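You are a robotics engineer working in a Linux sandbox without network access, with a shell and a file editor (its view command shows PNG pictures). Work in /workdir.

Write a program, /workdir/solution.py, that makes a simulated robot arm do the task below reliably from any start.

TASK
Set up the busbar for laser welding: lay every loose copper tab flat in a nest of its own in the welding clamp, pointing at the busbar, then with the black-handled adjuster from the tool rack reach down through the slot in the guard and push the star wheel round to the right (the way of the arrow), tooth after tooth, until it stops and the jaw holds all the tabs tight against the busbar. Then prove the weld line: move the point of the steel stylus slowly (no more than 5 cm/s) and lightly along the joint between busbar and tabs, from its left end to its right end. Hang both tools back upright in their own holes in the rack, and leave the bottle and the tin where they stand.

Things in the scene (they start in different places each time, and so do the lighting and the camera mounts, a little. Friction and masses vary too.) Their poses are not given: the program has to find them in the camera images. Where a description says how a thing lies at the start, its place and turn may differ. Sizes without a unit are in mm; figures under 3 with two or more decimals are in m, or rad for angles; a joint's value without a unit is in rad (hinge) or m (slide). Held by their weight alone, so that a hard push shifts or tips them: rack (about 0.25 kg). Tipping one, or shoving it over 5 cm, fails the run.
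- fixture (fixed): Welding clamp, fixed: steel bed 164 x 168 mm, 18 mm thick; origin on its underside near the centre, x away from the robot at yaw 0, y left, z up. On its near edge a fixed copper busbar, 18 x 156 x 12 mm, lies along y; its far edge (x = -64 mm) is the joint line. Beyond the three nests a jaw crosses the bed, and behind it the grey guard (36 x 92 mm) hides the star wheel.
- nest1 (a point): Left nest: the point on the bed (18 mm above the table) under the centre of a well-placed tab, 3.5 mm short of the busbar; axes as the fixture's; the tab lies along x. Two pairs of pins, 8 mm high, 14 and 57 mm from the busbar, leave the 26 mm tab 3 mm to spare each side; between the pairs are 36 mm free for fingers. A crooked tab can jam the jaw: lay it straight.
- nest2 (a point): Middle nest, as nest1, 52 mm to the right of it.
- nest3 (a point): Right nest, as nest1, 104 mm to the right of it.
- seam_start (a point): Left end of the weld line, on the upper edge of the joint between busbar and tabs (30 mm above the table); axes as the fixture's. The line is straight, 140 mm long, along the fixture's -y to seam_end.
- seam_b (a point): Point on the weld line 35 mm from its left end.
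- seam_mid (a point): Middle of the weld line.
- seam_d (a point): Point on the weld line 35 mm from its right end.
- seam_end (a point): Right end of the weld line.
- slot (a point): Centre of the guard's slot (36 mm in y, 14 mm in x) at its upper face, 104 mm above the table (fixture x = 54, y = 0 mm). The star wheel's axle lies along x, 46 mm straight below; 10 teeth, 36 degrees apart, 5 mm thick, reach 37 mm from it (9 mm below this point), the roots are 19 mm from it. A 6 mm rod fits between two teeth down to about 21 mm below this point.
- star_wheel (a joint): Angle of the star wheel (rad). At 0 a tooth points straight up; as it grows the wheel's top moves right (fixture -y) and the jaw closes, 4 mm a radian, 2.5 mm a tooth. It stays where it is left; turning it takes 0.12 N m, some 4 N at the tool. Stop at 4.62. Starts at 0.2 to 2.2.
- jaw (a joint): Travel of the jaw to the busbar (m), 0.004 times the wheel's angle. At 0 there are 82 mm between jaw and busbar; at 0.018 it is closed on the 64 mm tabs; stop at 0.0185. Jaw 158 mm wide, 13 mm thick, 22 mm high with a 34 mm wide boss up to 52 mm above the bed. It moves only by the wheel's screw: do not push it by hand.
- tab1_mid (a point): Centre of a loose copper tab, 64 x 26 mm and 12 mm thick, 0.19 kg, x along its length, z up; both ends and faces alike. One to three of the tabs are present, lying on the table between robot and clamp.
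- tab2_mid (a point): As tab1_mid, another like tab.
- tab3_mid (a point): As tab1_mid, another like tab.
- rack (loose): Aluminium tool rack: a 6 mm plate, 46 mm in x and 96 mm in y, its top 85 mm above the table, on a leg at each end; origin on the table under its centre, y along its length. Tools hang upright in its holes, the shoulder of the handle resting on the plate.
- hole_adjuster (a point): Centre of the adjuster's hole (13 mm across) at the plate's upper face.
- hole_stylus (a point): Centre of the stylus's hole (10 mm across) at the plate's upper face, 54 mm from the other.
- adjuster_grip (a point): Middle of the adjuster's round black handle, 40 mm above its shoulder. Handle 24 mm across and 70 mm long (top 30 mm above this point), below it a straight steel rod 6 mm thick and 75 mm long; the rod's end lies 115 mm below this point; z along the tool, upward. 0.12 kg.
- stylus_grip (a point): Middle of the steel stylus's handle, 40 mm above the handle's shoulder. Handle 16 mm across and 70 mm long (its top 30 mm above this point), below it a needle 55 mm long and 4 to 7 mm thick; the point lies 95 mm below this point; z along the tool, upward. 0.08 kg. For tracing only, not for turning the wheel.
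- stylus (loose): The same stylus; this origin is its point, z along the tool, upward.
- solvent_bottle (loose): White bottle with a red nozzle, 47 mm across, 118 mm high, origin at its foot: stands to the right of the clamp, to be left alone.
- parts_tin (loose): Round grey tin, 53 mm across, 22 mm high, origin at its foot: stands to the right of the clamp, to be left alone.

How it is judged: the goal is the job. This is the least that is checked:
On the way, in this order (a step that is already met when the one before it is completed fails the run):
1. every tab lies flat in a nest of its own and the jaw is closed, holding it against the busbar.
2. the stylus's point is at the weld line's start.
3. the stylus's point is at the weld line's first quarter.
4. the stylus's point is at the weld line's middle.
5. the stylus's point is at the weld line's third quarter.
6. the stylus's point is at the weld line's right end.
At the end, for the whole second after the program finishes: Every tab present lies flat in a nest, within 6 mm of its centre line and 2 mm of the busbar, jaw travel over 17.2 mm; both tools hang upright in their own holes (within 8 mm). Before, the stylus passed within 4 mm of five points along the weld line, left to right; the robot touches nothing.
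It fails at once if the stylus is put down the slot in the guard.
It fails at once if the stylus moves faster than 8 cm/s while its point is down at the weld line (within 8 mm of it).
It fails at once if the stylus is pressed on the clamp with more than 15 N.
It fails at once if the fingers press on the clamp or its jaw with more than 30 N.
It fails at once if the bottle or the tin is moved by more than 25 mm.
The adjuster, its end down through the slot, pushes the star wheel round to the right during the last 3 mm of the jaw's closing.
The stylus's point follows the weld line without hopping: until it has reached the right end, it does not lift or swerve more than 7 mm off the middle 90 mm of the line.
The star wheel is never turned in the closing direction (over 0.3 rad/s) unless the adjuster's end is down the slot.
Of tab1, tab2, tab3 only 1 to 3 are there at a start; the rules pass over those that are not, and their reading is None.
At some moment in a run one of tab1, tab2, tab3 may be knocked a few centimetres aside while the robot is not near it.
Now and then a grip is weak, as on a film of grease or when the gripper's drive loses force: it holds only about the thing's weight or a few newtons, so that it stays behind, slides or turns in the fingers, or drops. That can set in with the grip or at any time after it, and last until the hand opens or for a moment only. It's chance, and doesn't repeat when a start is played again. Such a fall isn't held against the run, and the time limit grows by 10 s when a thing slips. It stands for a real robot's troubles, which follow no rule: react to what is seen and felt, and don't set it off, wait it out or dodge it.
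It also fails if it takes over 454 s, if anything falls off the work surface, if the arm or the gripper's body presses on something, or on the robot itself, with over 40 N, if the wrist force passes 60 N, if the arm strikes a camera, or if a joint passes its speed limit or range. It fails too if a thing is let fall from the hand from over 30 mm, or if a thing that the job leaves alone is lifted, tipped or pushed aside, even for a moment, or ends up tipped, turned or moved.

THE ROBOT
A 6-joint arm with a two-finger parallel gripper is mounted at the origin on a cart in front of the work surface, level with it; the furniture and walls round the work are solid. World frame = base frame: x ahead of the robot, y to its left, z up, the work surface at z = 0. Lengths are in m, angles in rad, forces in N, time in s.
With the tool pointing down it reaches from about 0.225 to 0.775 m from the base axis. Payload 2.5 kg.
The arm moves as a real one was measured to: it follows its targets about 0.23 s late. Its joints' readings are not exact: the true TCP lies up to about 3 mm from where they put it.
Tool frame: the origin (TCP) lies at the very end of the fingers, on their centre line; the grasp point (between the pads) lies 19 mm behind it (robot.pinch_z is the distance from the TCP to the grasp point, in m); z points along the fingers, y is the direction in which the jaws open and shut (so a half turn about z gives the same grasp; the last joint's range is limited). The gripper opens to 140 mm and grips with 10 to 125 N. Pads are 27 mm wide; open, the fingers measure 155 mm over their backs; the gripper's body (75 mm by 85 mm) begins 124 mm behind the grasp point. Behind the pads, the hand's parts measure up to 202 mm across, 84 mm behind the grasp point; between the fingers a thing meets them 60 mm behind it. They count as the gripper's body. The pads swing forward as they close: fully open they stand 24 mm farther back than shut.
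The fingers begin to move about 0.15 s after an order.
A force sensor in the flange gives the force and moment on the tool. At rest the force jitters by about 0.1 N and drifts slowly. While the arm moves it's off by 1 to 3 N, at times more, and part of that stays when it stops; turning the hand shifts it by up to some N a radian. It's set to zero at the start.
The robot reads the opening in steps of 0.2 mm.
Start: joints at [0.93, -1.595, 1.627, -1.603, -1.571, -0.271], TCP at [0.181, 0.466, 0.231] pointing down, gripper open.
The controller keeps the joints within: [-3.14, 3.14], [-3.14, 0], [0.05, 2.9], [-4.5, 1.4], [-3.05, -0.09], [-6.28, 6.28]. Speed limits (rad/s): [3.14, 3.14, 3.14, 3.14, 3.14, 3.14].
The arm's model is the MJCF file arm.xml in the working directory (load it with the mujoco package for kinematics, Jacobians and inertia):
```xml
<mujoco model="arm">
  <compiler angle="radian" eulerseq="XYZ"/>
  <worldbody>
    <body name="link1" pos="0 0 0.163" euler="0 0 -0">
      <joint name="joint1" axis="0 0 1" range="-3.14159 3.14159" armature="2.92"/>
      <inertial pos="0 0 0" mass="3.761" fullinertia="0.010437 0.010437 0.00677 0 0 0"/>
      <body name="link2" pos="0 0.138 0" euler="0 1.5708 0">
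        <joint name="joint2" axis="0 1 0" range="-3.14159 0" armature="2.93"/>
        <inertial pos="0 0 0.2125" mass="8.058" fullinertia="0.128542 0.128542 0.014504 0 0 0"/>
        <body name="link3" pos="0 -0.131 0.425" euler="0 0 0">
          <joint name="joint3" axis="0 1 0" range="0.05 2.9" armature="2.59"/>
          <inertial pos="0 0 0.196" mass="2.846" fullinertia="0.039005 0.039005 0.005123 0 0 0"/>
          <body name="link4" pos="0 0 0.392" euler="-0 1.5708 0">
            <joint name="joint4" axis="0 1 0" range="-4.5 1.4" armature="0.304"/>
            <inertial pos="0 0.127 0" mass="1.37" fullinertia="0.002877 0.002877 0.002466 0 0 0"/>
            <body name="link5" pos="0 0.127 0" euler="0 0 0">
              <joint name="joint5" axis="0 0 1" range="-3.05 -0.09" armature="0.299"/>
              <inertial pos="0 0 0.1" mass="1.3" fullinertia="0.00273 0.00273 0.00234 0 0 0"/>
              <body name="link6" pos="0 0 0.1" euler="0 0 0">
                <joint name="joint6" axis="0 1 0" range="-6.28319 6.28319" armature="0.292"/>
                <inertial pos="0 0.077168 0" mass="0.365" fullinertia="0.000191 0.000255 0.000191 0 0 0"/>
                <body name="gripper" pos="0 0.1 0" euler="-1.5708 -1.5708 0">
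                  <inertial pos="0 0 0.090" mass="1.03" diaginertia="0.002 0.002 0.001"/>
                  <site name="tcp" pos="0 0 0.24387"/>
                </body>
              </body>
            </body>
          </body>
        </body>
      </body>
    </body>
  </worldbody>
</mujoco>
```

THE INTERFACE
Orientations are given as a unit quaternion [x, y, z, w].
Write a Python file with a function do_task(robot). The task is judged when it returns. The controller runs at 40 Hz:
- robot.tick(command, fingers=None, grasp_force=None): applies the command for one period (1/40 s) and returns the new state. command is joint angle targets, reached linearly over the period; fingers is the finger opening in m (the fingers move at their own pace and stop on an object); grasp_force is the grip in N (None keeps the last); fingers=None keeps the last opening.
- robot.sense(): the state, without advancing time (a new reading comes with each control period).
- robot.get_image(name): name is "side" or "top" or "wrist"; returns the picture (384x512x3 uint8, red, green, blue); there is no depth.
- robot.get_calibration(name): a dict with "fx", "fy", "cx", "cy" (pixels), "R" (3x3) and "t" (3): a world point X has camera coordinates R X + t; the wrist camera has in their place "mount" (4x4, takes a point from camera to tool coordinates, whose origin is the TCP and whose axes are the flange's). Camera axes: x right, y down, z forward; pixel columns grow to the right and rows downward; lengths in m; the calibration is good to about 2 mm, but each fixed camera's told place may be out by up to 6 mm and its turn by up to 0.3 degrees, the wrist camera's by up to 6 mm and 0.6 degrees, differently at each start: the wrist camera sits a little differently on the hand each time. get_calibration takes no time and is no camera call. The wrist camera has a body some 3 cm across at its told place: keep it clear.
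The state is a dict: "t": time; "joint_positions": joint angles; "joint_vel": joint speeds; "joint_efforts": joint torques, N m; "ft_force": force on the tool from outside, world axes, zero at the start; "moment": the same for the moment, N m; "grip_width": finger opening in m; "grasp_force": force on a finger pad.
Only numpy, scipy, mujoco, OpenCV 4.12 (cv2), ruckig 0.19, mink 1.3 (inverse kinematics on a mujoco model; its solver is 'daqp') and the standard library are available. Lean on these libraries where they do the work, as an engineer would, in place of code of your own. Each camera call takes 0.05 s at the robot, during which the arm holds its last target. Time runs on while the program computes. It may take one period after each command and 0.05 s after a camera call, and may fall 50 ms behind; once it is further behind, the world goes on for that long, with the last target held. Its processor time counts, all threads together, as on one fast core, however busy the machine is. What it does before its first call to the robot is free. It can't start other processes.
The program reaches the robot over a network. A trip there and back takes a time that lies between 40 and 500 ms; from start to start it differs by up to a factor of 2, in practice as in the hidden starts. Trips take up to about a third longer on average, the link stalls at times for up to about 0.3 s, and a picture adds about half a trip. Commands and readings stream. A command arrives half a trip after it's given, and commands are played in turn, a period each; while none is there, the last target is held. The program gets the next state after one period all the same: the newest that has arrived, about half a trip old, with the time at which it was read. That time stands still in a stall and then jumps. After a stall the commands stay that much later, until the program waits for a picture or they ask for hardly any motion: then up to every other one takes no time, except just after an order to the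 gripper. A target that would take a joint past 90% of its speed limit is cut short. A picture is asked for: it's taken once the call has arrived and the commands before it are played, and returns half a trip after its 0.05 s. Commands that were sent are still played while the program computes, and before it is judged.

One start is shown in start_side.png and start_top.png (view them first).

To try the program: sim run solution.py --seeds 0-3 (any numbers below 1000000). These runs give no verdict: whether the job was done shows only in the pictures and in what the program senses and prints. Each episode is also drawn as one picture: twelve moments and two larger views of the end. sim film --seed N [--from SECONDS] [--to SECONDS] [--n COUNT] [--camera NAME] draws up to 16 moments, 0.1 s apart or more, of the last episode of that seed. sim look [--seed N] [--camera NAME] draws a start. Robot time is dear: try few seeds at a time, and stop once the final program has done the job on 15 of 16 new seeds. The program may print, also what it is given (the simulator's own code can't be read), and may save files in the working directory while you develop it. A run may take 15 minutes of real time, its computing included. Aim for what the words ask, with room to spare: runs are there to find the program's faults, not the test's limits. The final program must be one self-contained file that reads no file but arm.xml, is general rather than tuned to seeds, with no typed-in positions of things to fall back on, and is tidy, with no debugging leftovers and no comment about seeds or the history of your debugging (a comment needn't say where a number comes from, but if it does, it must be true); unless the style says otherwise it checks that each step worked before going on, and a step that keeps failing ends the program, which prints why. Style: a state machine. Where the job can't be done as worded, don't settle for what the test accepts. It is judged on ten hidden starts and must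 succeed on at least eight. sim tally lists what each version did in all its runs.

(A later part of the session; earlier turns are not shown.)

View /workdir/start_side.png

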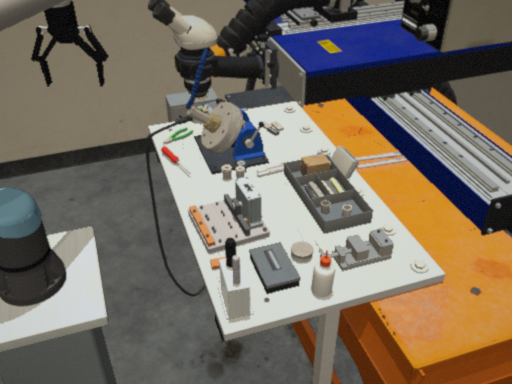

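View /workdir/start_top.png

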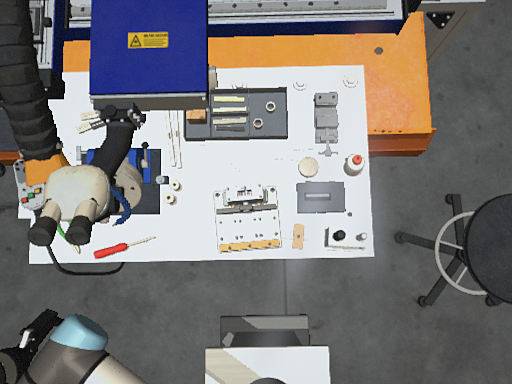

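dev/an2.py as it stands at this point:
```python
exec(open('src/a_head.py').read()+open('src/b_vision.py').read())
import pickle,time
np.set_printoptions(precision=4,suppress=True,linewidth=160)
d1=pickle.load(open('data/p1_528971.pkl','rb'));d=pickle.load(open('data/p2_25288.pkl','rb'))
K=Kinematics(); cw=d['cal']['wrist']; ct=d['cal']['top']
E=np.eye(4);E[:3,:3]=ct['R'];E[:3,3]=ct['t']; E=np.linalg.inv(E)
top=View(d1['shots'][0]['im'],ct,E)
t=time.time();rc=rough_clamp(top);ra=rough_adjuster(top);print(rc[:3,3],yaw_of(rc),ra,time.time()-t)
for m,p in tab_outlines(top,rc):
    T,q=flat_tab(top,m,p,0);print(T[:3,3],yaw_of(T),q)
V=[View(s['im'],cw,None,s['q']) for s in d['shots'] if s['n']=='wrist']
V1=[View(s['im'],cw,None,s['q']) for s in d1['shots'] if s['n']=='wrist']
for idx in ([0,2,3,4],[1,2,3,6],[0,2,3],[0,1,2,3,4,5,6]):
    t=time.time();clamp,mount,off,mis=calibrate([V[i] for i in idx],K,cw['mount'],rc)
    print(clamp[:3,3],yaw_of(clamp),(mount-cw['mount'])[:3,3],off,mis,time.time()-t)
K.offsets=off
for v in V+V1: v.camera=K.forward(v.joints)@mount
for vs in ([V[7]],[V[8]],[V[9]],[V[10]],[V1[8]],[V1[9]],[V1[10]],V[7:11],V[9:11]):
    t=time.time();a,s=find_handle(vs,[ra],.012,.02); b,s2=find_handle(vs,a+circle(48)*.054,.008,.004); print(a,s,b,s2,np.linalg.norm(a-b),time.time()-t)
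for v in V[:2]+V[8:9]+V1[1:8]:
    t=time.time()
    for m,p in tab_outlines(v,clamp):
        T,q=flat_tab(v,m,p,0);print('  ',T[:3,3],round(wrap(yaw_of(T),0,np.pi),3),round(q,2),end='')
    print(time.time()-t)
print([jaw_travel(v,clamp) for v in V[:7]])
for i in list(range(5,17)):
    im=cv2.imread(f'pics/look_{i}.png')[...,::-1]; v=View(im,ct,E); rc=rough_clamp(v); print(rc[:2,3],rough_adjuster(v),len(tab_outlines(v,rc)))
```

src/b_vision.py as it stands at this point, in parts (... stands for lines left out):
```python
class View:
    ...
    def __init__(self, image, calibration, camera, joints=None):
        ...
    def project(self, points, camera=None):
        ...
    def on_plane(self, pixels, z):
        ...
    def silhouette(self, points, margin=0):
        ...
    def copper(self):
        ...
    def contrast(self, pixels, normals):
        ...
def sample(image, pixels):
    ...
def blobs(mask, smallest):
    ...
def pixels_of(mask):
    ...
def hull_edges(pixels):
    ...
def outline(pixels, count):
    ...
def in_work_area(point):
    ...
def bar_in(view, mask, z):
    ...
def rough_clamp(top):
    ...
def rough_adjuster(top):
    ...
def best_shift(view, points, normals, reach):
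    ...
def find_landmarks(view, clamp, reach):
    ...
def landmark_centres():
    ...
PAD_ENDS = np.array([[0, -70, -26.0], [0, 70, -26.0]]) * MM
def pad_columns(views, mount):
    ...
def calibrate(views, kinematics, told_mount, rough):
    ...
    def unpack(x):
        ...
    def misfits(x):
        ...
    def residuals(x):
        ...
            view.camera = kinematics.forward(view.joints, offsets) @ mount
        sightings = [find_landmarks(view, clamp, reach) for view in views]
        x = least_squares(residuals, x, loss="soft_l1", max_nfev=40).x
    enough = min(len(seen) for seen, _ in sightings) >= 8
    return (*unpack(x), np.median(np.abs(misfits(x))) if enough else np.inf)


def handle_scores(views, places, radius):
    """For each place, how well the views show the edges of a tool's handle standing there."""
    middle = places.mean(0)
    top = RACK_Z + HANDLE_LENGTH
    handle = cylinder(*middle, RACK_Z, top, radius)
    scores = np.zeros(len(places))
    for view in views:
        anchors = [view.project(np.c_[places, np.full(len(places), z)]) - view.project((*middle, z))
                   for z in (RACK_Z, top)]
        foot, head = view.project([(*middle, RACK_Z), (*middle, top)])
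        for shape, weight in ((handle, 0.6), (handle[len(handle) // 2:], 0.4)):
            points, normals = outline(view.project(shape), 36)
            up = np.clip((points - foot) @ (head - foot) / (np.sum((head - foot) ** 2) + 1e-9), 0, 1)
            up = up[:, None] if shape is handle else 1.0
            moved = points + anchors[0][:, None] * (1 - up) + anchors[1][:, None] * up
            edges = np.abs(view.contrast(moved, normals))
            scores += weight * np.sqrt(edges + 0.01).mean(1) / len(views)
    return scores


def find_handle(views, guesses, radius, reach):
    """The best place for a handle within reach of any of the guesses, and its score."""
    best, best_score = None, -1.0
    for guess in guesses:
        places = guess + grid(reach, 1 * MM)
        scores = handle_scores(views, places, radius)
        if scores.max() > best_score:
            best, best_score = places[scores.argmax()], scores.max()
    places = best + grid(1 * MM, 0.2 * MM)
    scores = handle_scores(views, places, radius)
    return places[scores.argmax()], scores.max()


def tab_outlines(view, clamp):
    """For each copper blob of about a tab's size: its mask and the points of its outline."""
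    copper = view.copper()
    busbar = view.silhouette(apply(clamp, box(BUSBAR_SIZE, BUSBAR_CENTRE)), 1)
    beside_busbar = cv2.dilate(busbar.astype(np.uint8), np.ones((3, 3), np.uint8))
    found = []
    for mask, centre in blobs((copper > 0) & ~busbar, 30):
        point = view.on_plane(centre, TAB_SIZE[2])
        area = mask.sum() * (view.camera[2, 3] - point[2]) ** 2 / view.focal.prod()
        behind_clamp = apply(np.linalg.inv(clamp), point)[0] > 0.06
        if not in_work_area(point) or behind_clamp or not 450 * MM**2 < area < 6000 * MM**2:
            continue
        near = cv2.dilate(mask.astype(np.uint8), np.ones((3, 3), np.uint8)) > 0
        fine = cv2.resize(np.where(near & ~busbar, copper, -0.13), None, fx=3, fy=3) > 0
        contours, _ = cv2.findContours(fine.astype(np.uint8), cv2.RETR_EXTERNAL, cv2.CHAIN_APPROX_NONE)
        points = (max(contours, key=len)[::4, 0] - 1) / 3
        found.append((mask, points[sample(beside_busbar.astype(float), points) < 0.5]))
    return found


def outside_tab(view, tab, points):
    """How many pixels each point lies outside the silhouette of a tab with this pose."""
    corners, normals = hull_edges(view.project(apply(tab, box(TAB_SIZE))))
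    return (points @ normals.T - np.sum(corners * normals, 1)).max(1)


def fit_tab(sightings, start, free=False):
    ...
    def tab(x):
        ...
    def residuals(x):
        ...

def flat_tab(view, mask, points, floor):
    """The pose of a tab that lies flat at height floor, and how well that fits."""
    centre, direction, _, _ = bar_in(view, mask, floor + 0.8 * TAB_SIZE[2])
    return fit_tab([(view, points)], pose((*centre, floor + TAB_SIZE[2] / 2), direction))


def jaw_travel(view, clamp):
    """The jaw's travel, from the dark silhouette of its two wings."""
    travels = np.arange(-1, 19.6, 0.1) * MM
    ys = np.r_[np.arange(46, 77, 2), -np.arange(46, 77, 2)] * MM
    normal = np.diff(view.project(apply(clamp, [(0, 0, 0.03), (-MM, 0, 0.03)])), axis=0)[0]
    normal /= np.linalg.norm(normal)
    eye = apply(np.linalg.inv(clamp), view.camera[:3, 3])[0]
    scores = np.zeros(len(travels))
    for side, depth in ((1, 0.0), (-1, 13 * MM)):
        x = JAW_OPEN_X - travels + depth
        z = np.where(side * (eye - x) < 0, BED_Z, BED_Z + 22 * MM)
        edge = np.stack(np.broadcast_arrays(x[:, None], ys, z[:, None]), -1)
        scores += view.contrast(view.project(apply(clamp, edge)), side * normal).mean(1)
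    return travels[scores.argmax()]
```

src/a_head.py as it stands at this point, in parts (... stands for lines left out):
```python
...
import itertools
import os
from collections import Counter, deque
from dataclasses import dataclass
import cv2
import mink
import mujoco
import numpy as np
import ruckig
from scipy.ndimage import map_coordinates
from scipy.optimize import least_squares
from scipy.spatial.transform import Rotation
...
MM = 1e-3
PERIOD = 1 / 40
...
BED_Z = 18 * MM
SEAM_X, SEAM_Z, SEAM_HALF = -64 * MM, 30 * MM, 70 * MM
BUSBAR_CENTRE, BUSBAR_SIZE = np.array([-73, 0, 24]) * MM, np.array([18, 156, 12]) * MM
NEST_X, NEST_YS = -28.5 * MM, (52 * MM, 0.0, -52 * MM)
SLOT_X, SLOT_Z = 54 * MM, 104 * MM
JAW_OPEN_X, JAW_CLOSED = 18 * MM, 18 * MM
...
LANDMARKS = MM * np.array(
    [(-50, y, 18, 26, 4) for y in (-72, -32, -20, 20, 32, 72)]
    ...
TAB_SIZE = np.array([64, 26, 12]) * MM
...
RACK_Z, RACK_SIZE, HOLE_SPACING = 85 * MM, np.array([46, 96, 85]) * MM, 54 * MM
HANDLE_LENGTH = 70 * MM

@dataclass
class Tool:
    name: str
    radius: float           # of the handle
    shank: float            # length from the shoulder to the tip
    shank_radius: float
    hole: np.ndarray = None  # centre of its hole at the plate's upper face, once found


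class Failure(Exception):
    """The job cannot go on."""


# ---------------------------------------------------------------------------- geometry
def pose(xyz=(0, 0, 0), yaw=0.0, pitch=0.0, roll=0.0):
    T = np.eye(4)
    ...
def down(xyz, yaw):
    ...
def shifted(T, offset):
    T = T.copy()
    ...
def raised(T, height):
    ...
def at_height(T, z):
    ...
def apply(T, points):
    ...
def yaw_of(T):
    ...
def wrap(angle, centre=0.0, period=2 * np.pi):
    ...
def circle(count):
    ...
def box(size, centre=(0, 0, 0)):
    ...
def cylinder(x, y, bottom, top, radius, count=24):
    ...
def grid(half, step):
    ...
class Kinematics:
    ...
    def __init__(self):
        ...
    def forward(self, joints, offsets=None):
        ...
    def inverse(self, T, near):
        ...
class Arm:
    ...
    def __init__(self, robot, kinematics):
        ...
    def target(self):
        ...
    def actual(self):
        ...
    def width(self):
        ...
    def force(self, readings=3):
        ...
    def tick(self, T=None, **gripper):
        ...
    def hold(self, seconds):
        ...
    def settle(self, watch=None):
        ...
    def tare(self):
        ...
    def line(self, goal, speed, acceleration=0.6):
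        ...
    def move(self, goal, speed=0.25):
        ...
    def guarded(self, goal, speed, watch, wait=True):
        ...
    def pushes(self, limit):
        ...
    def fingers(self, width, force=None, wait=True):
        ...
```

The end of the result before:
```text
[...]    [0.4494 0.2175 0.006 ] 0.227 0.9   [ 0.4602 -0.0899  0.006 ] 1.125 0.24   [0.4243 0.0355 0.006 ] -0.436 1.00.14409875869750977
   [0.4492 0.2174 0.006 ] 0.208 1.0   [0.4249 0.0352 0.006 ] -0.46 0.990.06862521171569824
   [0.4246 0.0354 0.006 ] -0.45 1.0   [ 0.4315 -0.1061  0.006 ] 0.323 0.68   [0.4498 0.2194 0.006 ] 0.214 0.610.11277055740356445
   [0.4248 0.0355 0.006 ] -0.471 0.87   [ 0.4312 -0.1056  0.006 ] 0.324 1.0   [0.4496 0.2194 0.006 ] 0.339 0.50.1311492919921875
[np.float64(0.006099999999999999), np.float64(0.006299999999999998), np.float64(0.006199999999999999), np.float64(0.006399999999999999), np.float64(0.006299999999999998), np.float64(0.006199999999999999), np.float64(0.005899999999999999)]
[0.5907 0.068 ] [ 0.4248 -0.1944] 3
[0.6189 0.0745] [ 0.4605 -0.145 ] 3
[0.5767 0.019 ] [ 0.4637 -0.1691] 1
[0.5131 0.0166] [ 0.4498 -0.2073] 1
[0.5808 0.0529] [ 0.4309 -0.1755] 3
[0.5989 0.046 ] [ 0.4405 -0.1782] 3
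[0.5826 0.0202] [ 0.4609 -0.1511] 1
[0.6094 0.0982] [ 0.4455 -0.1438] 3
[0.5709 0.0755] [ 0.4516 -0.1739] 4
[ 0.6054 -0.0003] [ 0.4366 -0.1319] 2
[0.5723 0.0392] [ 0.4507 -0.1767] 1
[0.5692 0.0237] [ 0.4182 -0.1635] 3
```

```bash
cd /workdir; cat >> dev/an2.py <<'E'
def big(v,c,r=40,k=5):
    c=np.round(c).astype(int); im=np.pad(v.image,((r,r),(r,r),(0,0)))[c[1]:c[1]+2*r,c[0]:c[0]+2*r,::-1].astype(np.uint8); return cv2.resize(im,None,fx=k,fy=k,interpolation=0),lambda p:np.round((p-c+r+.5)*k).astype(np.int32)
o=[]
for v in (V[0],V1[1],V1[6],V1[7]):
    c=v.project((.4495,.217,.006)); im,f=big(v,c)
    for m,p in tab_outlines(v,clamp):
        for u in f(p): cv2.circle(im,tuple(u),1,(0,255,0),-1)
    o.append(im)
print(V1[1].image[100,404:418].astype(int).tolist())
for v in (V[7],V[8],V[9],V1[7]):
    c=v.project((.4369,-.1808,.12)); im,f=big(v,c)
    cv2.polylines(im,[f(hull_edges(v.project(cylinder(.4369,-.1808,.085,.155,.012)))[0])],True,(0,255,0)); o.append(im)
for v in (V[7],V[8],V[9],V1[7]):
    c=v.project((.4269,-.2335,.12)); im,f=big(v,c)
    cv2.polylines(im,[f(hull_edges(v.project(cylinder(.4269,-.2335,.085,.155,.008)))[0])],True,(0,255,0)); o.append(im)
cv2.imwrite('data/a.png',np.vstack([np.hstack(o[i*4:i*4+4]) for i in range(3)]))
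for i in (13,14):
    im=cv2.imread(f'pics/look_{i}.png')[...,::-1]; v=View(im,ct,E); rc=rough_clamp(v)
    for m,p in tab_outlines(v,rc):
        T,q=flat_tab(v,m,p,0);print(T[:3,3],q,np.median(v.image[m],0),m.sum())
E
python3 dev/an2.py | tail -8
```

View /workdir/data/a.png

```text
[0.5692 0.0237] [ 0.4182 -0.1635] 3
[[156, 159, 161], [155, 159, 162], [155, 158, 163], [155, 159, 163], [156, 160, 162], [155, 159, 158], [154, 159, 158], [156, 159, 160], [156, 160, 163], [155, 159, 163], [155, 159, 163], [156, 159, 163], [156, 159, 164], [154, 158, 163]]
[ 0.6374 -0.2349  0.006 ] 0.4 [224.  91.  56.] 69
[ 0.4321 -0.0944  0.006 ] 0.9148936170212766 [226. 172. 112.] 223
[0.4371 0.1694 0.006 ] 1.0 [227. 179. 114.] 219
[0.4305 0.0705 0.006 ] 1.0 [227. 178. 114.] 213
[ 0.6278 -0.2753  0.006 ] 0.3333333333333333 [218.   80.5  51. ] 70
[0.4492 0.0942 0.006 ] 1.0 [230. 168. 109.] 222
```

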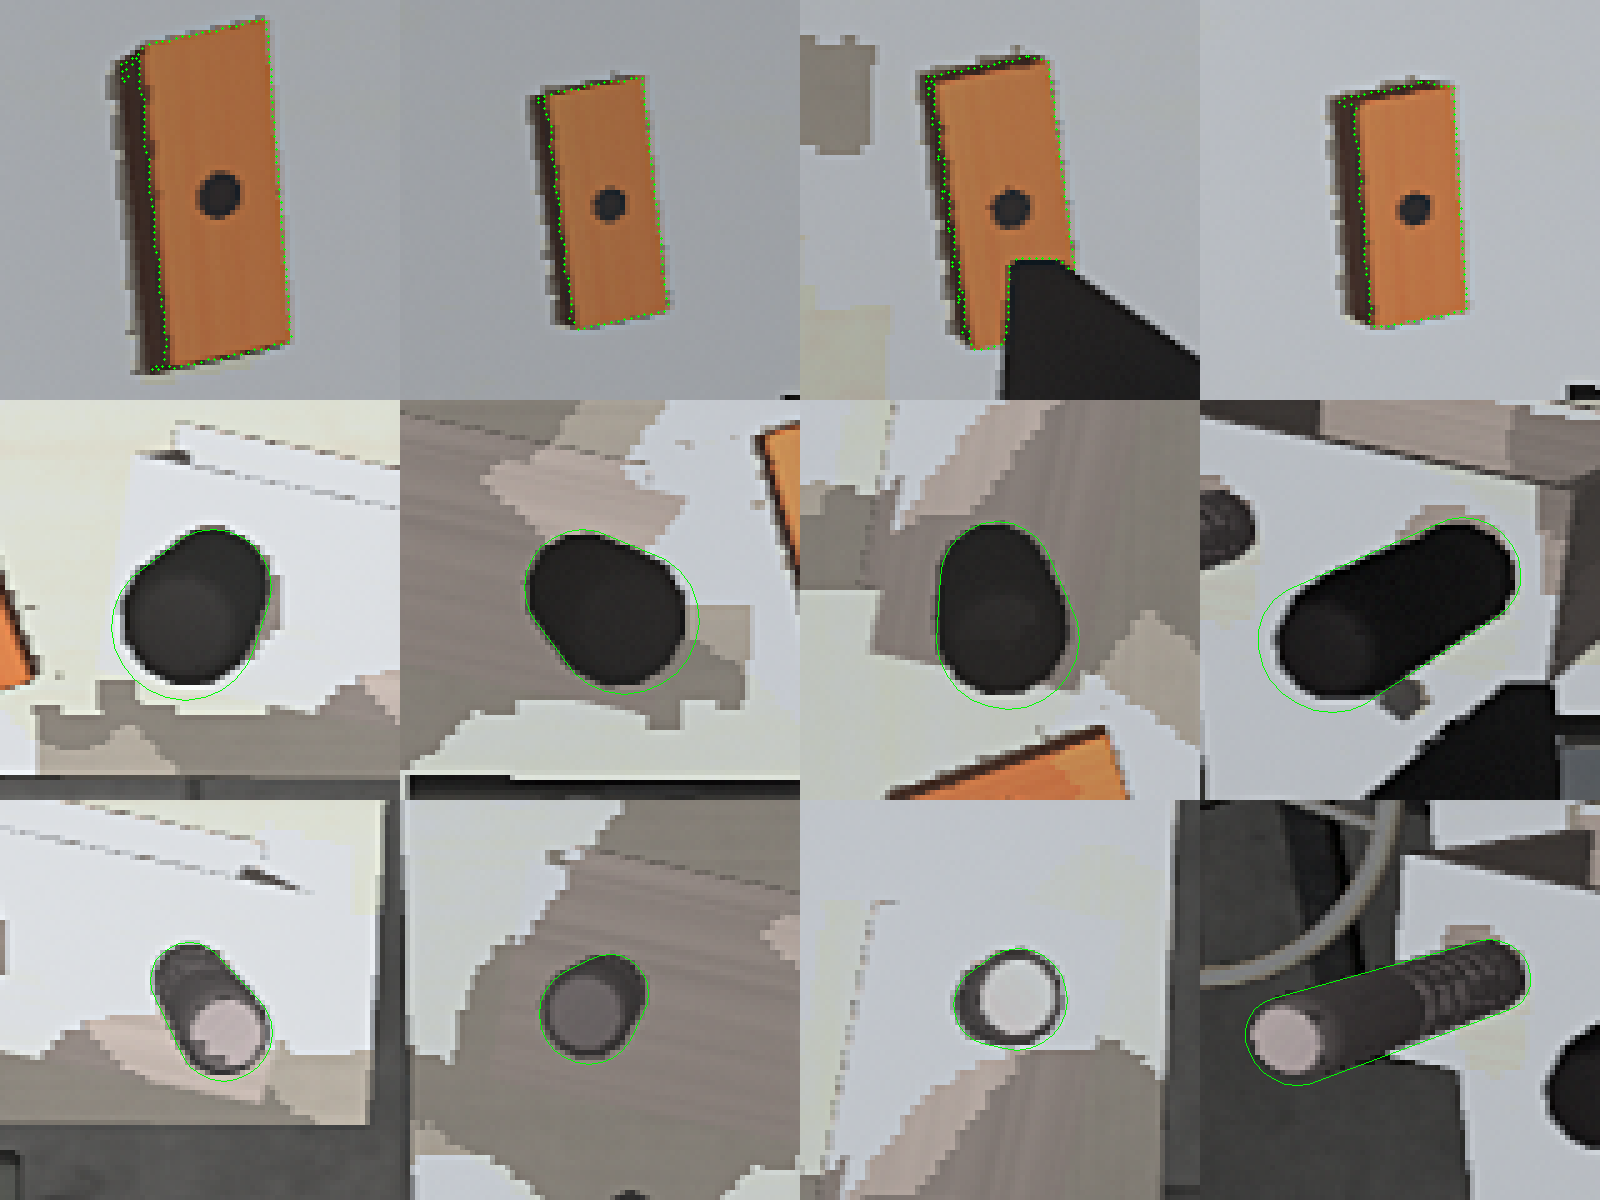

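```bash
cd /workdir; python3 - <<'E'
s=open('src/b_vision.py').read()
a=s.index("def handle_scores"); b=s.index("def find_handle")
s=s[:a]+'''def handle_scores(views, places, tool):
    """For each place, how well the views show the outline of the tool's handle standing there."""
    middle = places.mean(0)
    shape = tool.handle() + (*middle, RACK_Z)
    ends = [(*middle, RACK_Z), (*middle, RACK_Z + HANDLE_LENGTH)]
    scores = np.zeros(len(places))
    for view in views:
        points, normals = outline(view.project(shape), 40)
        foot, head = view.project(ends)
        up = np.clip((points - foot) @ (head - foot) / (np.sum((head - foot) ** 2) + 1e-9), 0, 1)[:, None]
        low, high = (view.project(np.c_[places - middle, np.zeros(len(places))] + end)[:, None] for end in ends)
        edges = view.contrast(points + (low - foot) * (1 - up) + (high - head) * up, normals)
        scores += np.maximum(edges, -0.5 * edges).mean(1) / len(views)
    return scores


'''+s[b:]
s=s.replace("def find_handle(views, guesses, radius, reach)","def find_handle(views, guesses, tool, reach)").replace("handle_scores(views, places, radius)","handle_scores(views, places, tool)")
a=s.index("def outside_tab"); b=s.index("def jaw_travel")
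s=s[:a]+'''def outside(view, shape, points):
    """How many pixels each point lies outside the silhouette of a convex shape."""
    corners, normals = hull_edges(view.project(shape))
    return (points @ normals.T - np.sum(corners * normals, 1)).max(1)


def fit_tab(sightings, start, size=TAB_SIZE):
    """Fit a tab's pose to (view, outline) pairs, and say what share of the outlines it explains.

    With one view the tab keeps its height and stays level; with more it may also rise and tilt.
    """
    corners = box(size)

    def tab(x):
        x = np.r_[x, np.zeros(6 - len(x))]
        return pose(start[:3, 3] + x[[0, 1, 3]], yaw_of(start) + x[2], x[4], x[5])

    def residuals(x):
        # The dim side faces may or may not have passed for copper, so an outline may run anywhere over them.
        shape = apply(tab(x), corners)
        return np.concatenate([np.maximum(outside(view, shape, points), 0)
                               + np.minimum(outside(view, shape[1::2], points), 0) for view, points in sightings])

    scale = np.array([MM, MM, 0.03, MM, 0.05, 0.05])[:3 if len(sightings) == 1 else 6]
    x = np.zeros(len(scale))
    for loss in ("soft_l1", "cauchy"):
        x = least_squares(residuals, x, x_scale=scale, loss=loss, f_scale=0.7, max_nfev=20, xtol=1e-4).x
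    return tab(x), np.mean(np.abs(residuals(x)) < 1.2)


def flat_tab(view, mask, points, floor, size=TAB_SIZE):
    """The pose of a tab that lies level at height floor, and how well that fits."""
    centre, direction, _, _ = bar_in(view, mask, floor + size[2])
    return fit_tab([(view, points)], pose((*centre, floor + size[2] / 2), direction), size)


'''+s[b:]
s=s.replace('''        if not in_work_area(point) or behind_clamp or''','''        red, green, blue = np.median(view.image[mask], axis=0)
        too_red = green - blue < 0.26 * (red - blue)
        if not in_work_area(point) or behind_clamp or too_red or''')
open('src/b_vision.py','w').write(s)
s=open('src/a_head.py').read()
s=s.replace('''    hole: np.ndarray = None  # centre of its hole at the plate's upper face, once found
''','''    rounding: float         # of the handle's top
    hole: np.ndarray = None  # centre of its hole at the plate's upper face, once found

    def handle(self):
        """Points that span the handle, with the origin in its shoulder."""
        return np.vstack([cylinder(0, 0, 0, HANDLE_LENGTH - self.rounding, self.radius),
                          cylinder(0, 0, 0, HANDLE_LENGTH, self.radius - self.rounding / 2)])
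''')
open('src/a_head.py','w').write(s)
s=open('dev/an2.py').read()
s=s[:s.index("for vs in")]+'''
vs=V[7:11]+V1[7:11]
for g,rs in (((.4369,-.1808),(11,11.5,12)),((.4269,-.2335),(7,7.5,8))):
  for r in rs:
    for ro in (2,4,6,8,10,12):
        tool=Tool('a',r*MM,0,0,ro*MM); print(r,ro,find_handle(vs,[np.array(g)],tool,.002),np.std([find_handle([v],[np.array(g)],tool,.003)[0] for v in vs],0)*1000)
for v in V[:2]+V[8:9]+V1[1:8]:
    for m,p in tab_outlines(v,clamp):
        T,q=flat_tab(v,m,p,0);r,g,b=np.median(v.image[m],0);print('  ',T[:2,3],round(wrap(yaw_of(T),0,np.pi),3),round(q,2),round((g-b)/(r-b),2),end='')
    print()
'''
open('dev/an2.py','w').write(s)
E
python3 dev/an2.py
```

```text
[0.5808 0.0527 0.    ] -0.10475708497744662 [ 0.4309 -0.1756] 0.1303858757019043
[0.4425 0.2189 0.006 ] -2.9409004964701175 1.0
[ 0.4238 -0.1002  0.006 ] -2.8115552450845205 1.0
[0.4171 0.0393 0.006 ] 2.682918258795623 1.0
[0.5882 0.0495 0.    ] -0.10349237773780229 [-0.0007 -0.0008 -0.0054] [ 0.     -0.0001  0.0016 -0.0011 -0.0031  0.    ] 0.038622347375422805 1.4568617343902588
[0.5888 0.0494 0.    ] -0.10554417658388207 [-0.0005 -0.0007 -0.0051] [ 0.      0.0004 -0.0003 -0.0002 -0.0029  0.    ] 0.16902777057705975 0.6337447166442871
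[0.5885 0.0496 0.    ] -0.10424570953648489 [-0.0006 -0.0006 -0.0054] [ 0.      0.0004  0.0009 -0.0011 -0.0025  0.    ] 0.04365419185215558 0.5110981464385986
[0.5885 0.0493 0.    ] -0.10524712644065763 [-0.0008 -0.0008 -0.0049] [ 0.     -0.0001  0.0002 -0.0001 -0.0032  0.    ] 0.17684061757709912 1.0111393928527832
11 2 (array([ 0.4373, -0.181 ]), np.float64(0.9089760184288025)) [0.62   0.4899]
11 4 (array([ 0.4373, -0.1808]), np.float64(0.944546177983284)) [0.477  0.3571]
11 6 (array([ 0.4373, -0.1808]), np.float64(0.9454283192753792)) [0.2828 0.1984]
11 8 (array([ 0.4373, -0.1808]), np.float64(0.9232358932495117)) [0.1658 0.3231]
11 10 (array([ 0.4373, -0.1808]), np.float64(0.886040098965168)) [0.2537 0.5093]
11 12 (array([ 0.4375, -0.1808]), np.float64(0.7859305739402771)) [0.3231 0.5142]
11.5 2 (array([ 0.4375, -0.1812]), np.float64(0.8464285284280777)) [0.6764 0.5607]
11.5 4 (array([ 0.4373, -0.1812]), np.float64(0.9355120584368706)) [0.463 0.3  ]
11.5 6 (array([ 0.4373, -0.181 ]), np.float64(0.9742801859974861)) [0.3152 0.1732]
11.5 8 (array([ 0.4375, -0.181 ]), np.float64(0.977935403585434)) [0.1732 0.1732]
11.5 10 (array([ 0.4375, -0.1808]), np.float64(0.9646614864468575)) [0.2398 0.4841]
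11.5 12 (array([ 0.4375, -0.1808]), np.float64(0.9461755678057671)) [0.3992 0.6538]
12 2 (array([ 0.4379, -0.1814]), np.float64(0.6939673572778702)) [0.927  1.1377]
12 4 (array([ 0.4375, -0.181 ]), np.float64(0.7710811644792557)) [0.5895 0.4294]
12 6 (array([ 0.4373, -0.181 ]), np.float64(0.8949693739414215)) [0.3382 0.1732]
12 8 (array([ 0.4373, -0.181 ]), np.float64(0.9514599218964577)) [0.1984 0.1414]
12 10 (array([ 0.4375, -0.181 ]), np.float64(0.9563081413507462)) [0.1854 0.4213]
12 12 (array([ 0.4375, -0.1808]), np.float64(0.9553012922406197)) [0.3742 0.7263]
7 2 (array([ 0.4267, -0.2341]), np.float64(0.6041806861758232)) [0.8544 0.5568]
7 4 (array([ 0.4273, -0.2335]), np.float64(0.5595638193190098)) [0.9457 0.5379]
7 6 (array([ 0.4269, -0.2329]), np.float64(0.5475761070847511)) [0.8885 0.4093]
7 8 (array([ 0.4265, -0.2329]), np.float64(0.5455918684601784)) [0.8761 0.5472]
7 10 (array([ 0.4265, -0.2329]), np.float64(0.5364089533686638)) [0.8367 0.463 ]
7 12 (array([ 0.4265, -0.2329]), np.float64(0.5331620834767818)) [0.7965 0.3279]
7.5 2 (array([ 0.4267, -0.2339]), np.float64(0.8112240806221962)) [0.1936 0.3279]
7.5 4 (array([ 0.4265, -0.2341]), np.float64(0.7879092022776604)) [0.2222 0.1984]
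7.5 6 (array([ 0.4267, -0.2341]), np.float64(0.732363298535347)) [0.3279 0.1714]
7.5 8 (array([ 0.4265, -0.2341]), np.float64(0.6702554449439049)) [0.5268 0.3455]
7.5 10 (array([ 0.4263, -0.2339]), np.float64(0.6506918221712112)) [0.6144 0.3571]
7.5 12 (array([ 0.4263, -0.2339]), np.float64(0.6354325488209724)) [0.469  0.5379]
8 2 (array([ 0.4267, -0.2337]), np.float64(0.7966083735227585)) [0.2537 0.1658]
8 4 (array([ 0.4267, -0.2339]), np.float64(0.825579322874546)) [0.1    0.2784]
8 6 (array([ 0.4267, -0.2341]), np.float64(0.8240199610590935)) [0.3382 0.1414]
8 8 (array([ 0.4267, -0.2343]), np.float64(0.7873680517077446)) [0.5238 0.2958]
8 10 (array([ 0.4267, -0.2343]), np.float64(0.7406442239880562)) [0.6144 0.4684]
8 12 (array([ 0.4267, -0.2341]), np.float64(0.7255195900797844)) [0.7207 0.4235]
   [ 0.4317 -0.1042] 0.319 0.94 0.37   [0.4262 0.0352] -0.453 0.87 0.36   [0.4497 0.2164] 0.208 1.0 0.4
   [0.4791 0.2389] 1.566 0.57 0.39
   [0.4247 0.0343] -0.446 1.0 0.4   [ 0.431 -0.106] 0.324 1.0 0.43
   [0.425  0.0353] -0.449 1.0 0.35   [ 0.4314 -0.1045] 0.323 1.0 0.43   [0.4496 0.2163] 0.208 1.0 0.41
   [0.4251 0.0355] -0.449 1.0 0.36   [ 0.4314 -0.1043] 0.326 1.0 0.36   [0.4497 0.2163] 0.207 1.0 0.4
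   [0.425  0.0357] -0.45 1.0 0.46   [ 0.4313 -0.1044] 0.321 1.0 0.36
   [0.4499 0.2167] 0.206 1.0 0.42   [ 0.4612 -0.0946] 0.31 0.51 0.35   [0.4252 0.0358] -0.447 1.0 0.36
   [0.4491 0.2172] 0.207 1.0 0.49   [0.4245 0.0364] -0.448 1.0 0.36
   [0.4243 0.0359] -0.45 1.0 0.35   [ 0.4309 -0.1044] 0.322 1.0 0.42   [0.4487 0.2166] 0.209 0.86 0.42
   [0.4244 0.0346] -0.448 1.0 0.42   [ 0.4309 -0.105 ] 0.323 1.0 0.34   [0.4492 0.2162] 0.204 1.0 0.4
```

```bash
cd /workdir; cat > src/c_job.py <<'E'


class Job:
    def __init__(self, robot):
        self.robot = robot
        self.kinematics = Kinematics()
        self.arm = Arm(robot, self.kinematics)
        self.wrist = robot.get_calibration("wrist")
        self.mount = np.array(self.wrist["mount"])
        self.adjuster = Tool("adjuster", 12 * MM, 75 * MM, 3 * MM, 8 * MM)
        self.stylus = Tool("stylus", 8 * MM, 55 * MM, 2 * MM, 4 * MM)

    def say(self, text):
        print(f"{self.arm.state['t']:6.1f} s  {text}")

    def look(self):
        self.arm.settle()
        image = self.robot.get_image("wrist")
        self.arm.tick()
        joints = np.array(self.arm.state["joint_positions"])
        return View(image, self.wrist, self.kinematics.forward(joints) @ self.mount, joints)

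    def look_from(self, xy, z, yaw):
        self.arm.move(down((*xy, z), yaw) @ pose((-self.mount[0, 3], 0, 0)))
        return self.look()

    def over_clamp(self, x, y, z):
        return self.clamp @ down((x, y, z), np.pi)

    def run(self):
        arm = self.arm
        c = self.robot.get_calibration("top")
        E = np.eye(4); E[:3, :3] = c["R"]; E[:3, 3] = c["t"]
        top = View(self.robot.get_image("top"), c, np.linalg.inv(E))
        rough = rough_clamp(top); adj = rough_adjuster(top)
        arm.move(down((0.32, 0.17, 0.23), 0.6), 0.4)
        views = [self.look_from(apply(rough, (x, y, 0))[:2], z, yaw_of(rough) + yaw) for x, y, z, yaw in
                 ((0.0, 0, 0.17, 0), (-0.01, 0.02, 0.12, np.pi / 2), (-0.01, -0.02, 0.12, 1.45 * np.pi), (-0.02, 0, 0.12, np.pi))]
        self.clamp, self.mount, self.kinematics.offsets, misfit = calibrate(views, self.kinematics, self.mount, rough)
        self.say(f"{self.clamp[:2, 3]} {yaw_of(self.clamp)} {self.mount[:3,3]} {self.kinematics.offsets} {misfit} jaw {jaw_travel(views[-1], self.clamp)}")
        arm.fingers(0.038, 20, wait=False)
        v = self.look_from(apply(self.clamp, (-0.11, 0, 0))[:2], 0.18, np.pi)
        tabs = [flat_tab(v, m, p, 0) for m, p in tab_outlines(v, self.clamp)]
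        print([(t[:2, 3], q) for t, q in tabs])
        for (t, q), y in zip(sorted(tabs, key=lambda t: -t[0][1, 3]), NEST_YS):
            yaw = wrap(yaw_of(t), 0.9*np.pi, np.pi)
            v = self.look_from(t[:2, 3], 0.17, yaw)
            t2, q = min([flat_tab(v, m, p, 0) for m, p in tab_outlines(v, self.clamp)], key=lambda u: np.linalg.norm(u[0][:2, 3] - t[:2, 3]))
            g = down((*t2[:2, 3], 0.003), wrap(yaw_of(t2), yaw, np.pi))
            arm.move(at_height(g, 0.17)); arm.move(raised(g, 0.03), 0.15); arm.tare()
            print(arm.guarded(g, 0.02, arm.pushes(6)))
            self.say(f"width {arm.fingers(0.0, 20)} {arm.state['grasp_force']} {arm.force()}")
            arm.move(at_height(g, 0.06), 0.1); self.look()
            n = self.over_clamp(NEST_X + 0.0005, y, BED_Z + 0.004)
            arm.move(at_height(n, 0.06), 0.15); self.look()
            arm.move(raised(n, 0.014), 0.1); arm.tare()
            print(arm.guarded(n, 0.008, arm.pushes(5)), arm.force())
            arm.fingers(0.038)
            arm.move(at_height(n, 0.17)); v = self.look()
            for m, p in tab_outlines(v, self.clamp):
                t, q = flat_tab(v, m, p, BED_Z); t = np.linalg.inv(self.clamp) @ t; print(t[:2, 3] * 1000, wrap(yaw_of(t), 0, np.pi), q)
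        arm.move(at_height(arm.target, 0.18))
        vs = [self.look_from(adj + d, 0.18, yaw) for d, yaw in (((0.0, -0.025), np.pi), ((0.0, -0.025), np.pi / 2))]
        a, s1 = find_handle(vs, [adj], self.adjuster, 0.02)
        b, s2 = find_handle(vs, a + circle(48) * HOLE_SPACING, self.stylus, 0.004)
        self.say(f"{a} {s1} {b} {s2} {np.linalg.norm(a - b)}")
        ryaw = np.arctan2(*(a - b)[::-1])
        side = pose(yaw=ryaw - np.pi / 2)[:3, 0] * 0.055
        for tool, h in ((self.adjuster, a), (self.stylus, b)):
            g = down((*h, RACK_Z + 0.009), ryaw)
            arm.fingers(2 * tool.radius + 0.016, wait=False)
            arm.move(at_height(g, 0.18)); arm.tare()
            print(arm.guarded(g, 0.06, arm.pushes(6)))
            self.say(f"width {arm.fingers(0.0, 15)} {arm.state['grasp_force']} {arm.force()}")
            self.look()
            L = tool.shank + 0.009
            up = at_height(g, 0.117 + L)
            arm.move(raised(g, 0.02), 0.05); self.look()
            arm.move(up, 0.08); self.look()
            arm.move(shifted(up, side), 0.1); self.look()
            if tool is self.adjuster:
                P = lambda s, depth: self.over_clamp(SLOT_X, -s * MM, SLOT_Z - depth * MM + L)
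                arm.move(P(-12, -13), 0.15); self.look()
                arm.move(P(-12, 3), 0.02)
                for k in range(10):
                    v = self.look(); self.say(f"jaw {jaw_travel(v, self.clamp)}")
                    for s in (-12, -4, 4):
                        arm.move(P(s, 3), 0.03); arm.fingers(0.0, 15, wait=False); arm.tare()
                        hit = arm.guarded(P(s, 19), 0.004 if k == 0 else 0.012, arm.pushes(7))
                        if hit is None: break
                        self.say(f"blocked {s} {hit[2,3]-L}")
                        arm.move(P(s, 3), 0.03)
                    arm.fingers(0.0, 60, wait=False); arm.hold(0.3)
                    hit = arm.guarded(P(12.5, 19), 0.005, arm.pushes(11))
                    self.say(f"push {hit is not None} {arm.force()}")
                    arm.move(arm.target @ pose((0, 0, 0)) , 0.02)
                    arm.move(shifted(arm.target, self.clamp[:3, 1] * 0.003), 0.02)
                    arm.move(at_height(arm.target, P(0, 3)[2, 3]), 0.03)
                    if hit is not None: break
                    arm.move(P(-12, 3), 0.04)
                v = self.look(); self.say(f"jaw {jaw_travel(v, self.clamp)}")
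                arm.fingers(0.0, 15, wait=False)
                arm.move(at_height(arm.target, up[2, 3]), 0.05)
            else:
                P = lambda y, h: self.over_clamp(SEAM_X - 0.0012, y, SEAM_Z + h + L)
                arm.move(at_height(P(SEAM_HALF, 0), up[2, 3]), 0.15); self.look()
                arm.move(P(SEAM_HALF, 0.012), 0.08); self.look()
                arm.fingers(0.0, 10, wait=False)
                arm.move(P(SEAM_HALF, 0.003), 0.01); arm.tare()
                hit = arm.guarded(P(SEAM_HALF, -0.003), 0.0004, lambda: arm.force()[2] > 1.5)
                h = hit[2, 3] - L - SEAM_Z
                self.say(f"touch {h}"); self.look()
                for T in arm.line(P(-SEAM_HALF, h), 0.01):
                    h += np.clip((arm.force()[2] - 2.0) * 0.00002, -0.00004, 0.0002) * PERIOD
                    arm.tick(at_height(T, SEAM_Z + L + h))
                self.look(); self.say(f"end {h}")
                arm.move(raised(arm.target, 0.012), 0.02)
                arm.move(at_height(arm.target, up[2, 3]), 0.1)
            arm.move(shifted(up, side), 0.15); self.look()
            arm.move(up, 0.1)
            arm.move(raised(g, tool.shank + 0.008), 0.08); self.look(); arm.tare()
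            print(arm.guarded(raised(g, 0.001), 0.02, arm.pushes(5)), arm.force())
            arm.fingers(2 * tool.radius + 0.016)
            arm.move(at_height(g, 0.18), 0.15)
        self.look()


def do_task(robot):
    Job(robot).run()
E
cat > dev/rec.py <<'E'


# ---- development recorder
import pickle as _pk, traceback as _tb
np.set_printoptions(precision=4, suppress=True, linewidth=160)
class _Rec:
    def __init__(s, r): s.r = r; s.log = []; s.shots = []; s.pinch_z = r.pinch_z; s.g=[None,None]
    def sense(s): return s.r.sense()
    def get_calibration(s, n): return s.r.get_calibration(n)
    def tick(s, q, fingers=None, grasp_force=None):
        if fingers is not None: s.g[0]=fingers
        if grasp_force is not None: s.g[1]=grasp_force
        st = s.r.tick(q, fingers=fingers, grasp_force=grasp_force); s.log.append((np.array(q), st, tuple(s.g))); return st
    def get_image(s, n):
        im = s.r.get_image(n); s.shots.append(dict(n=n, im=im, k=len(s.log), state=getattr(_J[0],'current',None) if _J else None)); return im
_J = []
_init = Job.__init__
def _init2(self, r): _J.append(self); _init(self, r)
Job.__init__ = _init2
_do = do_task
def do_task(robot):
    r = _Rec(robot); _J.clear()
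    cal = {n: robot.get_calibration(n) for n in ('top', 'side', 'wrist')}
    key = int(abs(cal['top']['t'][0]) * 1e6); print('KEY', key)
    try: _do(r)
    except Exception: print(_tb.format_exc())
    j = _J[0]
    _pk.dump(dict(cal=cal, log=r.log, shots=r.shots, clamp=getattr(j, 'clamp', None), mount=j.mount, offsets=j.kinematics.offsets, holes=(j.adjuster.hole,j.stylus.hole)), open(f'/workdir/data/r_{key}.pkl', 'wb'))
E
cat > dev/build.sh <<'E'
cd /workdir; cat src/a_head.py src/b_vision.py src/c_job.py > solution.py; cat solution.py dev/rec.py > dev/try.py
E
cat > dev/load.py <<'E'
exec(open('/workdir/solution.py').read()); exec(open('/workdir/dev/plot.py').read())
import pickle,time,sys,glob
np.set_printoptions(precision=4,suppress=True,linewidth=180)
K=Kinematics()
def load(key):
    d=pickle.load(open(f'/workdir/data/r_{key}.pkl','rb')); K.offsets=d['offsets']; V=[]
    for s in d['shots']:
        if s['n']!='wrist': continue
        st=d['log'][min(s['k'],len(d['log'])-1)][1]; q=st['joint_positions']; v=View(s['im'],d['cal']['wrist'],K.forward(q)@d['mount'],q); v.t=st['t']; v.st=st; v.hand=K.forward(q); v.state=s.get('state'); V.append(v)
    return d,V
def sheet(V,fn,crop=None,k=1,cols=4,draw=None):
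    o=[]
    for i,v in enumerate(V):
        x0,y0,x1,y1=crop or (0,0,512,384)
        im=cv2.resize(v.image[y0:y1,x0:x1,::-1].astype(np.uint8),None,fx=k,fy=k,interpolation=cv2.INTER_CUBIC)
        if draw: draw(v,im,lambda p:np.round((p-(x0,y0)+.5)*k-.5).astype(np.int32))
        cv2.putText(im,'%d %.1f'%(i,v.t),(3,14),0,.5,(0,255,255)); o.append(im)
    while len(o)%cols: o.append(o[0]*0)
    cv2.imwrite(fn,np.vstack([np.hstack(o[i:i+cols]) for i in range(0,len(o),cols)]))
def traces(d,t0,t1,fn):
    L=[l for l in d['log'] if t0<=l[1]['t']<=t1]; t=np.array([l[1]['t'] for l in L]); C=np.linalg.inv(d['clamp'])
    P=np.array([(C@K.forward(l[0]))[:3,3] for l in L])*1000; X=np.array([(C@K.forward(l[1]['joint_positions']))[:3,3] for l in L])*1000
    plot([('y',np.c_[P[:,1],X[:,1]]),('z',np.c_[P[:,2],X[:,2]]),('F',[C[:3,:3]@l[1]['ft_force'] for l in L]),('M',[C[:3,:3]@l[1]['moment'] for l in L]),('width',[l[1]['grip_width']*1000 for l in L]),('grip',[l[1]['grasp_force'] for l in L])],fn,t,H=200)
E
sh dev/build.sh; time sim run dev/try.py --seeds 0
```

```text
seed 0: stopped at 73.58 s: the force at the wrist passed 60 N (73.58 s, 1.11 s of it while the program computed)
  peaks (forces smoothed over 0.04 s; joint_speed as a share of its limit): {'wrist_N': 60.23, 'joint_speed': 0.5}
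  printed:
    KEY 28333
      16.2 s  [0.5817 0.0907] -0.12938829641503335 [ 0.074  -0.0088 -0.2199] [ 0.     -0.0068 -0.0002  0.0053 -0.0019  0.    ] 0.16923360056722458 jaw 0.007599999999999998
    [(array([0.4137, 0.1717]), np.float64(1.0)), (array([0.4241, 0.0606]), np.float64(1.0)), (array([ 0.4293, -0.0493]), np.float64(1.0))]
    None
      29.5 s  width 0.024888 20.253413915634155 [-0.4353  0.1023  2.5898]
    None [-0.4385  0.1313  3.5366]
    [-148.7308  -45.14  ] -0.10937992094350335 0.8739495798319328
    [-130.7174 -148.006 ] 0.14056315815735898 0.8739495798319328
    [-28.6679  51.5659] -0.0018445562991509235 1.0
    None
      52.9 s  width 0.024888 20.043801069259644 [ 0.1215 -0.5907  1.4033]
    None [-1.1647 -0.253   2.8568]
    [-28.751   -0.3611] -0.00031663520300995174 1.0
    [-28.6216  51.4464] 0.00032108125749008565 0.9351851851851852
seed 0 drawn, picture: /workdir/pics/film_5_0.png
1 run

real	3m28.848s
user	0m0.048s
sys	0m0.036s
```

View /workdir/pics/film_5_0.png

```bash
cd /workdir; ls data; sim film --seed 0 --from 66 --to 73.6 --n 8 --camera wrist
```

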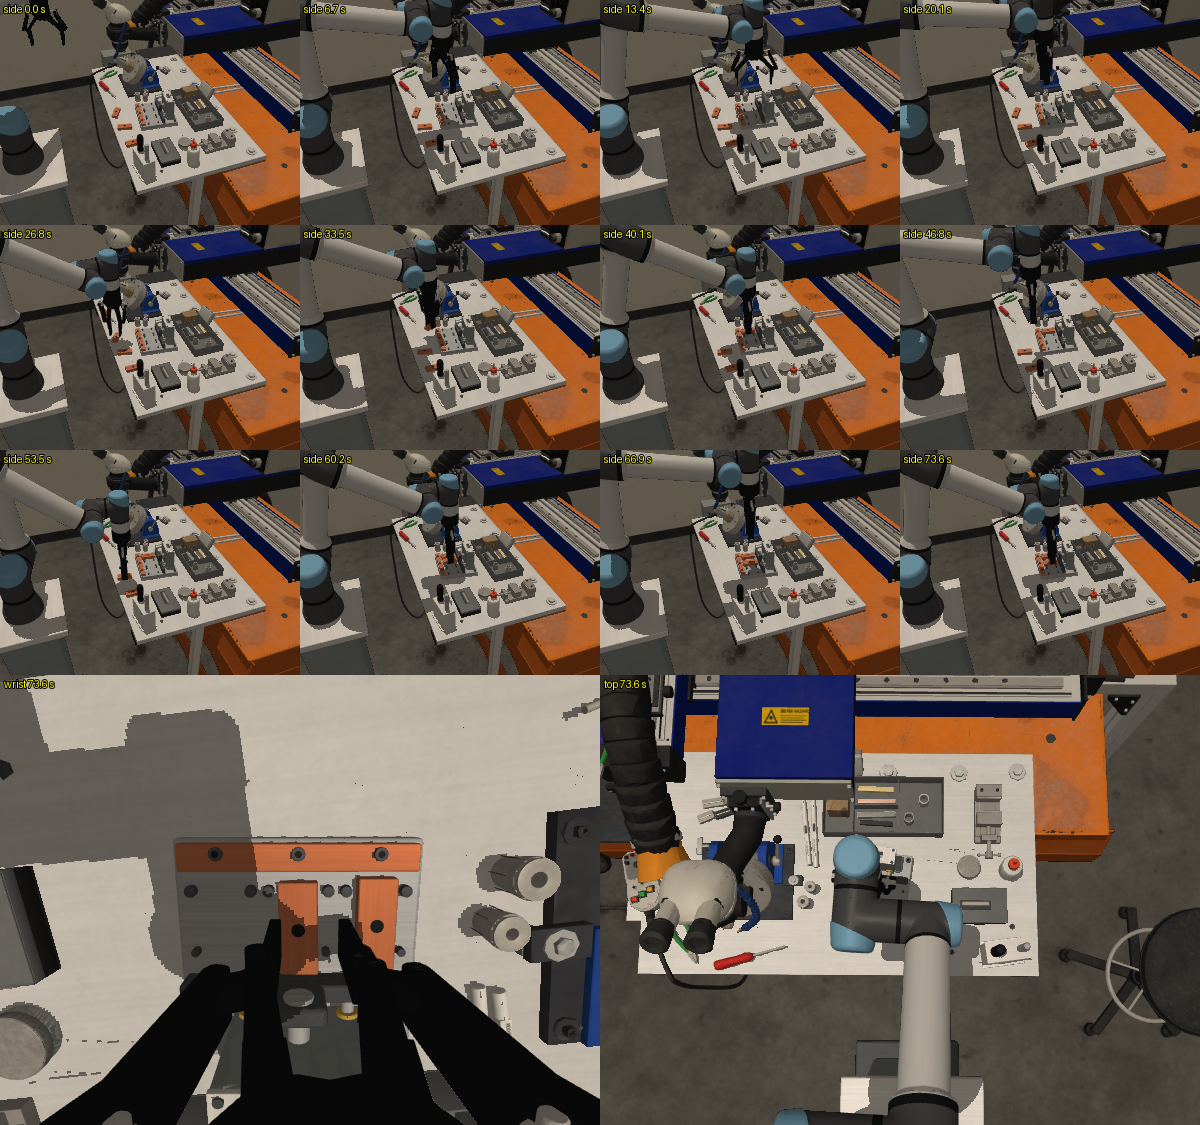

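```text
a.png
b.png
m.png
p0_side.png
p0_top.png
p0_wrist.png
p1_528971.pkl
p2_25288.pkl
picture: /workdir/pics/part_0_0.png
```

View /workdir/pics/part_0_0.png

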